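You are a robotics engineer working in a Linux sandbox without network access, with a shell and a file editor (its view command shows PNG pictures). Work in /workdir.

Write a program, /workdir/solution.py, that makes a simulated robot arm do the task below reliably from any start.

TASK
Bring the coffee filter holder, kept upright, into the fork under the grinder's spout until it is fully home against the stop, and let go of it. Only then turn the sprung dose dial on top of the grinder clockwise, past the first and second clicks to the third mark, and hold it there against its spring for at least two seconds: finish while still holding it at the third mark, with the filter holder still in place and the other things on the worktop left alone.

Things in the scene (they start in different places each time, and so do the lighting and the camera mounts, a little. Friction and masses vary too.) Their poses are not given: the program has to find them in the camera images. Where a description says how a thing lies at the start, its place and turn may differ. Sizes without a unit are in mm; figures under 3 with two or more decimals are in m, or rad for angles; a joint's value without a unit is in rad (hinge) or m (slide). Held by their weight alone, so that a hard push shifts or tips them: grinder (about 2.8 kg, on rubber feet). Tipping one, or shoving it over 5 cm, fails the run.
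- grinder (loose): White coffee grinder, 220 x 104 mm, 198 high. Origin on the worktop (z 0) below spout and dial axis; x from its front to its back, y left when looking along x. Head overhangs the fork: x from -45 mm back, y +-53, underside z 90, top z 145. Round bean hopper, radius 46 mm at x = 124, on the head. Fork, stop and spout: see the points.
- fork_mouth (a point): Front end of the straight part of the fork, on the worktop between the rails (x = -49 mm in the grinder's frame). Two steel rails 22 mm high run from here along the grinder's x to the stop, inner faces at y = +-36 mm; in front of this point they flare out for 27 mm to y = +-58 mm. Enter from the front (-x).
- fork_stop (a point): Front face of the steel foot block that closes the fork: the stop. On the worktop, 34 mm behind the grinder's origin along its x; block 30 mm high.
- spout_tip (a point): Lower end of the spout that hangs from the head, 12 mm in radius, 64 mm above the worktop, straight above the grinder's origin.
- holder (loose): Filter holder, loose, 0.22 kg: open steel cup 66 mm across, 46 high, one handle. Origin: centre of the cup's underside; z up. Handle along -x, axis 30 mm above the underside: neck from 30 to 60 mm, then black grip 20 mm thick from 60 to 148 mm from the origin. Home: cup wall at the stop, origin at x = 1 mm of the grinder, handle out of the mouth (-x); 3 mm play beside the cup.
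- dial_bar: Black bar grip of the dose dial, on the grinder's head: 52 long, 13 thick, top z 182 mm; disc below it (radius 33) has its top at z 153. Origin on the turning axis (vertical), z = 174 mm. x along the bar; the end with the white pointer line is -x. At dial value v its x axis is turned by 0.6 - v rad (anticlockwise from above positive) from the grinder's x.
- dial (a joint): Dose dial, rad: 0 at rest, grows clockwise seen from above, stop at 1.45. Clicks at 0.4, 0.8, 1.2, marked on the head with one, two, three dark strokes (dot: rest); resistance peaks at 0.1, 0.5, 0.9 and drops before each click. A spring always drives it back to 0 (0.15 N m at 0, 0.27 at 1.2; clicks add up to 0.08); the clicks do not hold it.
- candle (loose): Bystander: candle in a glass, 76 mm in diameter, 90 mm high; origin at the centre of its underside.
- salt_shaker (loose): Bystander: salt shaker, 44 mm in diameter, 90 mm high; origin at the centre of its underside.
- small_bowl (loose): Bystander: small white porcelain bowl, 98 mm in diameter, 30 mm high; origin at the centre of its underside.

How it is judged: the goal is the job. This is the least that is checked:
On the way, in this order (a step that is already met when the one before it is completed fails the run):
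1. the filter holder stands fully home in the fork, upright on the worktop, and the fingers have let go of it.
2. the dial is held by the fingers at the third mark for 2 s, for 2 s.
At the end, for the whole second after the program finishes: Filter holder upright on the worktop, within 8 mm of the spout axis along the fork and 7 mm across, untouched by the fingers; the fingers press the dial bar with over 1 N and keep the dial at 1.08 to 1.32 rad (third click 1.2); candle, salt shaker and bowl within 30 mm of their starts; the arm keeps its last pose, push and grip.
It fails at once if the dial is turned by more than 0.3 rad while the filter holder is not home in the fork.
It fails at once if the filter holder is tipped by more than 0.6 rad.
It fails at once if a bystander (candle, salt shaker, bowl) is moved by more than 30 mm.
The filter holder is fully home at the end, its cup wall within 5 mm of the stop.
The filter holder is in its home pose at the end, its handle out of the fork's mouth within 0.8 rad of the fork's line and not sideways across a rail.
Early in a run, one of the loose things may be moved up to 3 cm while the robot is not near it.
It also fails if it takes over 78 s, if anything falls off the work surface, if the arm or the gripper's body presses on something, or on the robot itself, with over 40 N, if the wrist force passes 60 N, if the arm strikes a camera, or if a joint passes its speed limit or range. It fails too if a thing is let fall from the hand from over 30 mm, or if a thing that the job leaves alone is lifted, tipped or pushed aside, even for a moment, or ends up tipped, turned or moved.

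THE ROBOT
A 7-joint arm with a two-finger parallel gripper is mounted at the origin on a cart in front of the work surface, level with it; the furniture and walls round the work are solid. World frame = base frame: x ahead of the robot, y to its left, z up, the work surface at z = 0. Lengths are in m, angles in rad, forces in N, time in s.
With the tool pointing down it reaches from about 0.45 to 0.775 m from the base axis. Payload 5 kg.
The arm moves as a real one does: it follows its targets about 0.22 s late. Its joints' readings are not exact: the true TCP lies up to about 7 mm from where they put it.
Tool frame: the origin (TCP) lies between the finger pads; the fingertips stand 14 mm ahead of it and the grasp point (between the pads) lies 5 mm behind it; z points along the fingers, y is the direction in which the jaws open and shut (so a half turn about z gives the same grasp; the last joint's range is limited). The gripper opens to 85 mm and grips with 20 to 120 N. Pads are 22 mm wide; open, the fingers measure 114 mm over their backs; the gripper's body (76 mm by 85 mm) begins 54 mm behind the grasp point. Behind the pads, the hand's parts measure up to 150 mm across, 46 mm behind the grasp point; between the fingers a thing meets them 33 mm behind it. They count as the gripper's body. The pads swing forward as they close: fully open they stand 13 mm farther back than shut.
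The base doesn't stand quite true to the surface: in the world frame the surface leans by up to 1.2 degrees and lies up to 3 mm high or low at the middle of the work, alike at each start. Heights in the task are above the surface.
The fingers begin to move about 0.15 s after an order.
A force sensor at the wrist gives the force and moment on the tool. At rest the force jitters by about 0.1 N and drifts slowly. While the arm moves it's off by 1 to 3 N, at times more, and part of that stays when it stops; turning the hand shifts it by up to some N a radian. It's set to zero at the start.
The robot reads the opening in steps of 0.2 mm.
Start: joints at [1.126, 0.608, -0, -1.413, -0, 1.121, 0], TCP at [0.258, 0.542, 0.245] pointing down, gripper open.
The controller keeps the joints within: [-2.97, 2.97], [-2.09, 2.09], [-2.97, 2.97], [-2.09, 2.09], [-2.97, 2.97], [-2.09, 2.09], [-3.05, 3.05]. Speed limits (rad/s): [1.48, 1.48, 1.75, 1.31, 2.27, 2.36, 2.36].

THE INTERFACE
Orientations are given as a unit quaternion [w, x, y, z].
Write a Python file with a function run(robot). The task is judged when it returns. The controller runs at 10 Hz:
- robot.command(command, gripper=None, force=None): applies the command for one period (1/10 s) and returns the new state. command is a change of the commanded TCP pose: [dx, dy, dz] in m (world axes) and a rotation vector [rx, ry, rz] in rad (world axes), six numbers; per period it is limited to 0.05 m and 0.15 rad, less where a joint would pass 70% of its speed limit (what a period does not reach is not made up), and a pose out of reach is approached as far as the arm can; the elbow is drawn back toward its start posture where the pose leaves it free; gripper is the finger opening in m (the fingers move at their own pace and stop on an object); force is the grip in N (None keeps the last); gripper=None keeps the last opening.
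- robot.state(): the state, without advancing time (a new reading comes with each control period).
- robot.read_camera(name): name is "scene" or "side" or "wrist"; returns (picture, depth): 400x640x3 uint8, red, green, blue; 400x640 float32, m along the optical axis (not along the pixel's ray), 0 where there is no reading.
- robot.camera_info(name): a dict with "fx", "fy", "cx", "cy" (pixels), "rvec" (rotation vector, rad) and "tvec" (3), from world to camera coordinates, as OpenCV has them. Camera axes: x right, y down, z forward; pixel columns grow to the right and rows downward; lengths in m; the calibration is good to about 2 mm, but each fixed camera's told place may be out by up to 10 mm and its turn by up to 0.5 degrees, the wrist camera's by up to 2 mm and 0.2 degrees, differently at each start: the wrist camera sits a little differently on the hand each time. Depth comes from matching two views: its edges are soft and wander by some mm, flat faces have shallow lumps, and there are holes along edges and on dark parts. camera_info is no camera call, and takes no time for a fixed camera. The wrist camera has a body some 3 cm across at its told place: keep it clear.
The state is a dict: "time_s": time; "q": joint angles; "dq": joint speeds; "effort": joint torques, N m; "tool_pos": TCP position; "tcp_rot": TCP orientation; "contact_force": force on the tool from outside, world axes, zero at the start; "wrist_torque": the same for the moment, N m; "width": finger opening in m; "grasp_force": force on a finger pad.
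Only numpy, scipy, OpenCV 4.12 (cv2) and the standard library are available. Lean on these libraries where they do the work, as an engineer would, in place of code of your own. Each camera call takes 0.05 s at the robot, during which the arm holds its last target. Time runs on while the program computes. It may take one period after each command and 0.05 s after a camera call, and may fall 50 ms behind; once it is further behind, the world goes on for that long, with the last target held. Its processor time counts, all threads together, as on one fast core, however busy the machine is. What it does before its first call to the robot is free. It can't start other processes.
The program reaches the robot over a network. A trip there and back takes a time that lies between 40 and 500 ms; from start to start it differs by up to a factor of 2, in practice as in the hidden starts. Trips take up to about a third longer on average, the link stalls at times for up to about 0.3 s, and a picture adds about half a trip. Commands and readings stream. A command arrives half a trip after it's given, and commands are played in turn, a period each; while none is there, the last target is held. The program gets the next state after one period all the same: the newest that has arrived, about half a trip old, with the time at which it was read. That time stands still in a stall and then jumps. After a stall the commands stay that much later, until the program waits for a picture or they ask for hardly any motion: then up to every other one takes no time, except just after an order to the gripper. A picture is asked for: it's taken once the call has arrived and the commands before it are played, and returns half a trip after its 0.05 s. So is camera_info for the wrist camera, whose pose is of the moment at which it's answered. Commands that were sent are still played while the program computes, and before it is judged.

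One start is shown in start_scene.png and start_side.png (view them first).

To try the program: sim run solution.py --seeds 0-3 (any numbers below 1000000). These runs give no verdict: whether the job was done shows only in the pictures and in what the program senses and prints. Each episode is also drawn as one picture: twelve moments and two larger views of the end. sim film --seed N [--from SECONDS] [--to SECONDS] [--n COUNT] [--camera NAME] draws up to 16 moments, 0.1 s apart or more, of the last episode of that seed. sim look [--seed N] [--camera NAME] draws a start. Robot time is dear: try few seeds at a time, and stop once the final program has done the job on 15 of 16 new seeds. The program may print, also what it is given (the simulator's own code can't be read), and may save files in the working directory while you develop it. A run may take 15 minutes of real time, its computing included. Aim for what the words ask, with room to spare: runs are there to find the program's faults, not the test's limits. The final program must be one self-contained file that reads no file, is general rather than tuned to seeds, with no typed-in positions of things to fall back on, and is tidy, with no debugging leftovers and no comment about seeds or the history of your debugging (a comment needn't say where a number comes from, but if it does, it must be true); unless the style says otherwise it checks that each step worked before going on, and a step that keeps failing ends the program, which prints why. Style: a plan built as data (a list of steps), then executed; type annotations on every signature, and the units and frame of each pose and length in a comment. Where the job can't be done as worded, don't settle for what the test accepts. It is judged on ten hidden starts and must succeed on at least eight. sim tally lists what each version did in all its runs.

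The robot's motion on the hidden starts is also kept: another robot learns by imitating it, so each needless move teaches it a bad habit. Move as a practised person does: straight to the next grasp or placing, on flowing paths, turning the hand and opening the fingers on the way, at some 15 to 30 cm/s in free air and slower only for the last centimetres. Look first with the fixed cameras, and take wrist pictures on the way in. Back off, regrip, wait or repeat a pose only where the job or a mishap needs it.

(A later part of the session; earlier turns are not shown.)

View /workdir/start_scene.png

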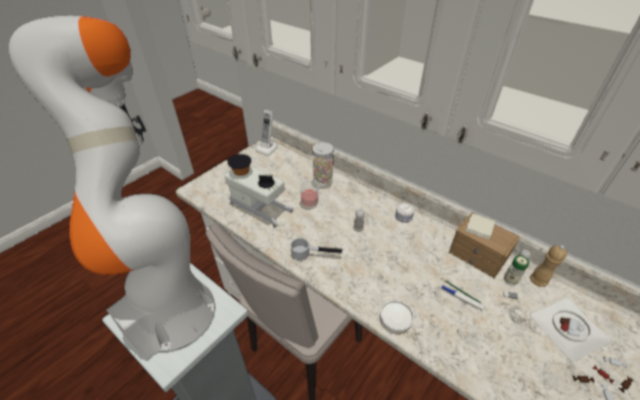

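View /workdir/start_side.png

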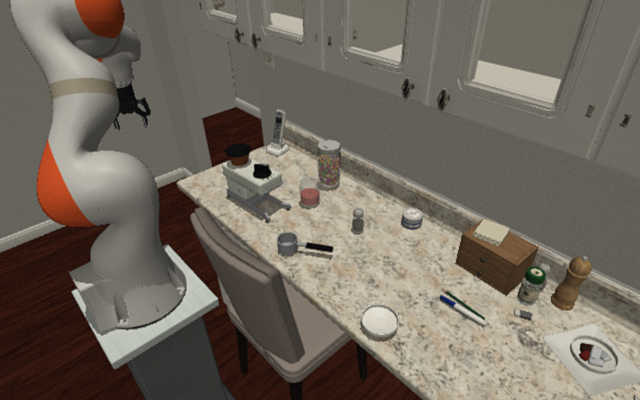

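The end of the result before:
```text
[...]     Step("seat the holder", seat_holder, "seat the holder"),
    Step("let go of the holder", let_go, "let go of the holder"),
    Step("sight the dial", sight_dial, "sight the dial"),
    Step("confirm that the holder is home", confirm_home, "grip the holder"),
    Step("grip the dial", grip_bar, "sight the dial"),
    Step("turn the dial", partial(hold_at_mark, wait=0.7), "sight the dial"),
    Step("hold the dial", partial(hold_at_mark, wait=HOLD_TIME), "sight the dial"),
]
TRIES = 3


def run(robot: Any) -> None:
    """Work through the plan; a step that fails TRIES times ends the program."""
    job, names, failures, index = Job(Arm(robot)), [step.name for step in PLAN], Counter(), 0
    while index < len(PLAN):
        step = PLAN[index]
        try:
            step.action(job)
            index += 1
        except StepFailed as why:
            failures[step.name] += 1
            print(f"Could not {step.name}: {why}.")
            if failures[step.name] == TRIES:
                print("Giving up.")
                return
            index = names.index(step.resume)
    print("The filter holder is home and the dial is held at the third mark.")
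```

View /workdir/pics/film_69_200.png

View /workdir/pics/film_69_201.png

View /workdir/pics/film_69_202.png

View /workdir/pics/film_69_203.png

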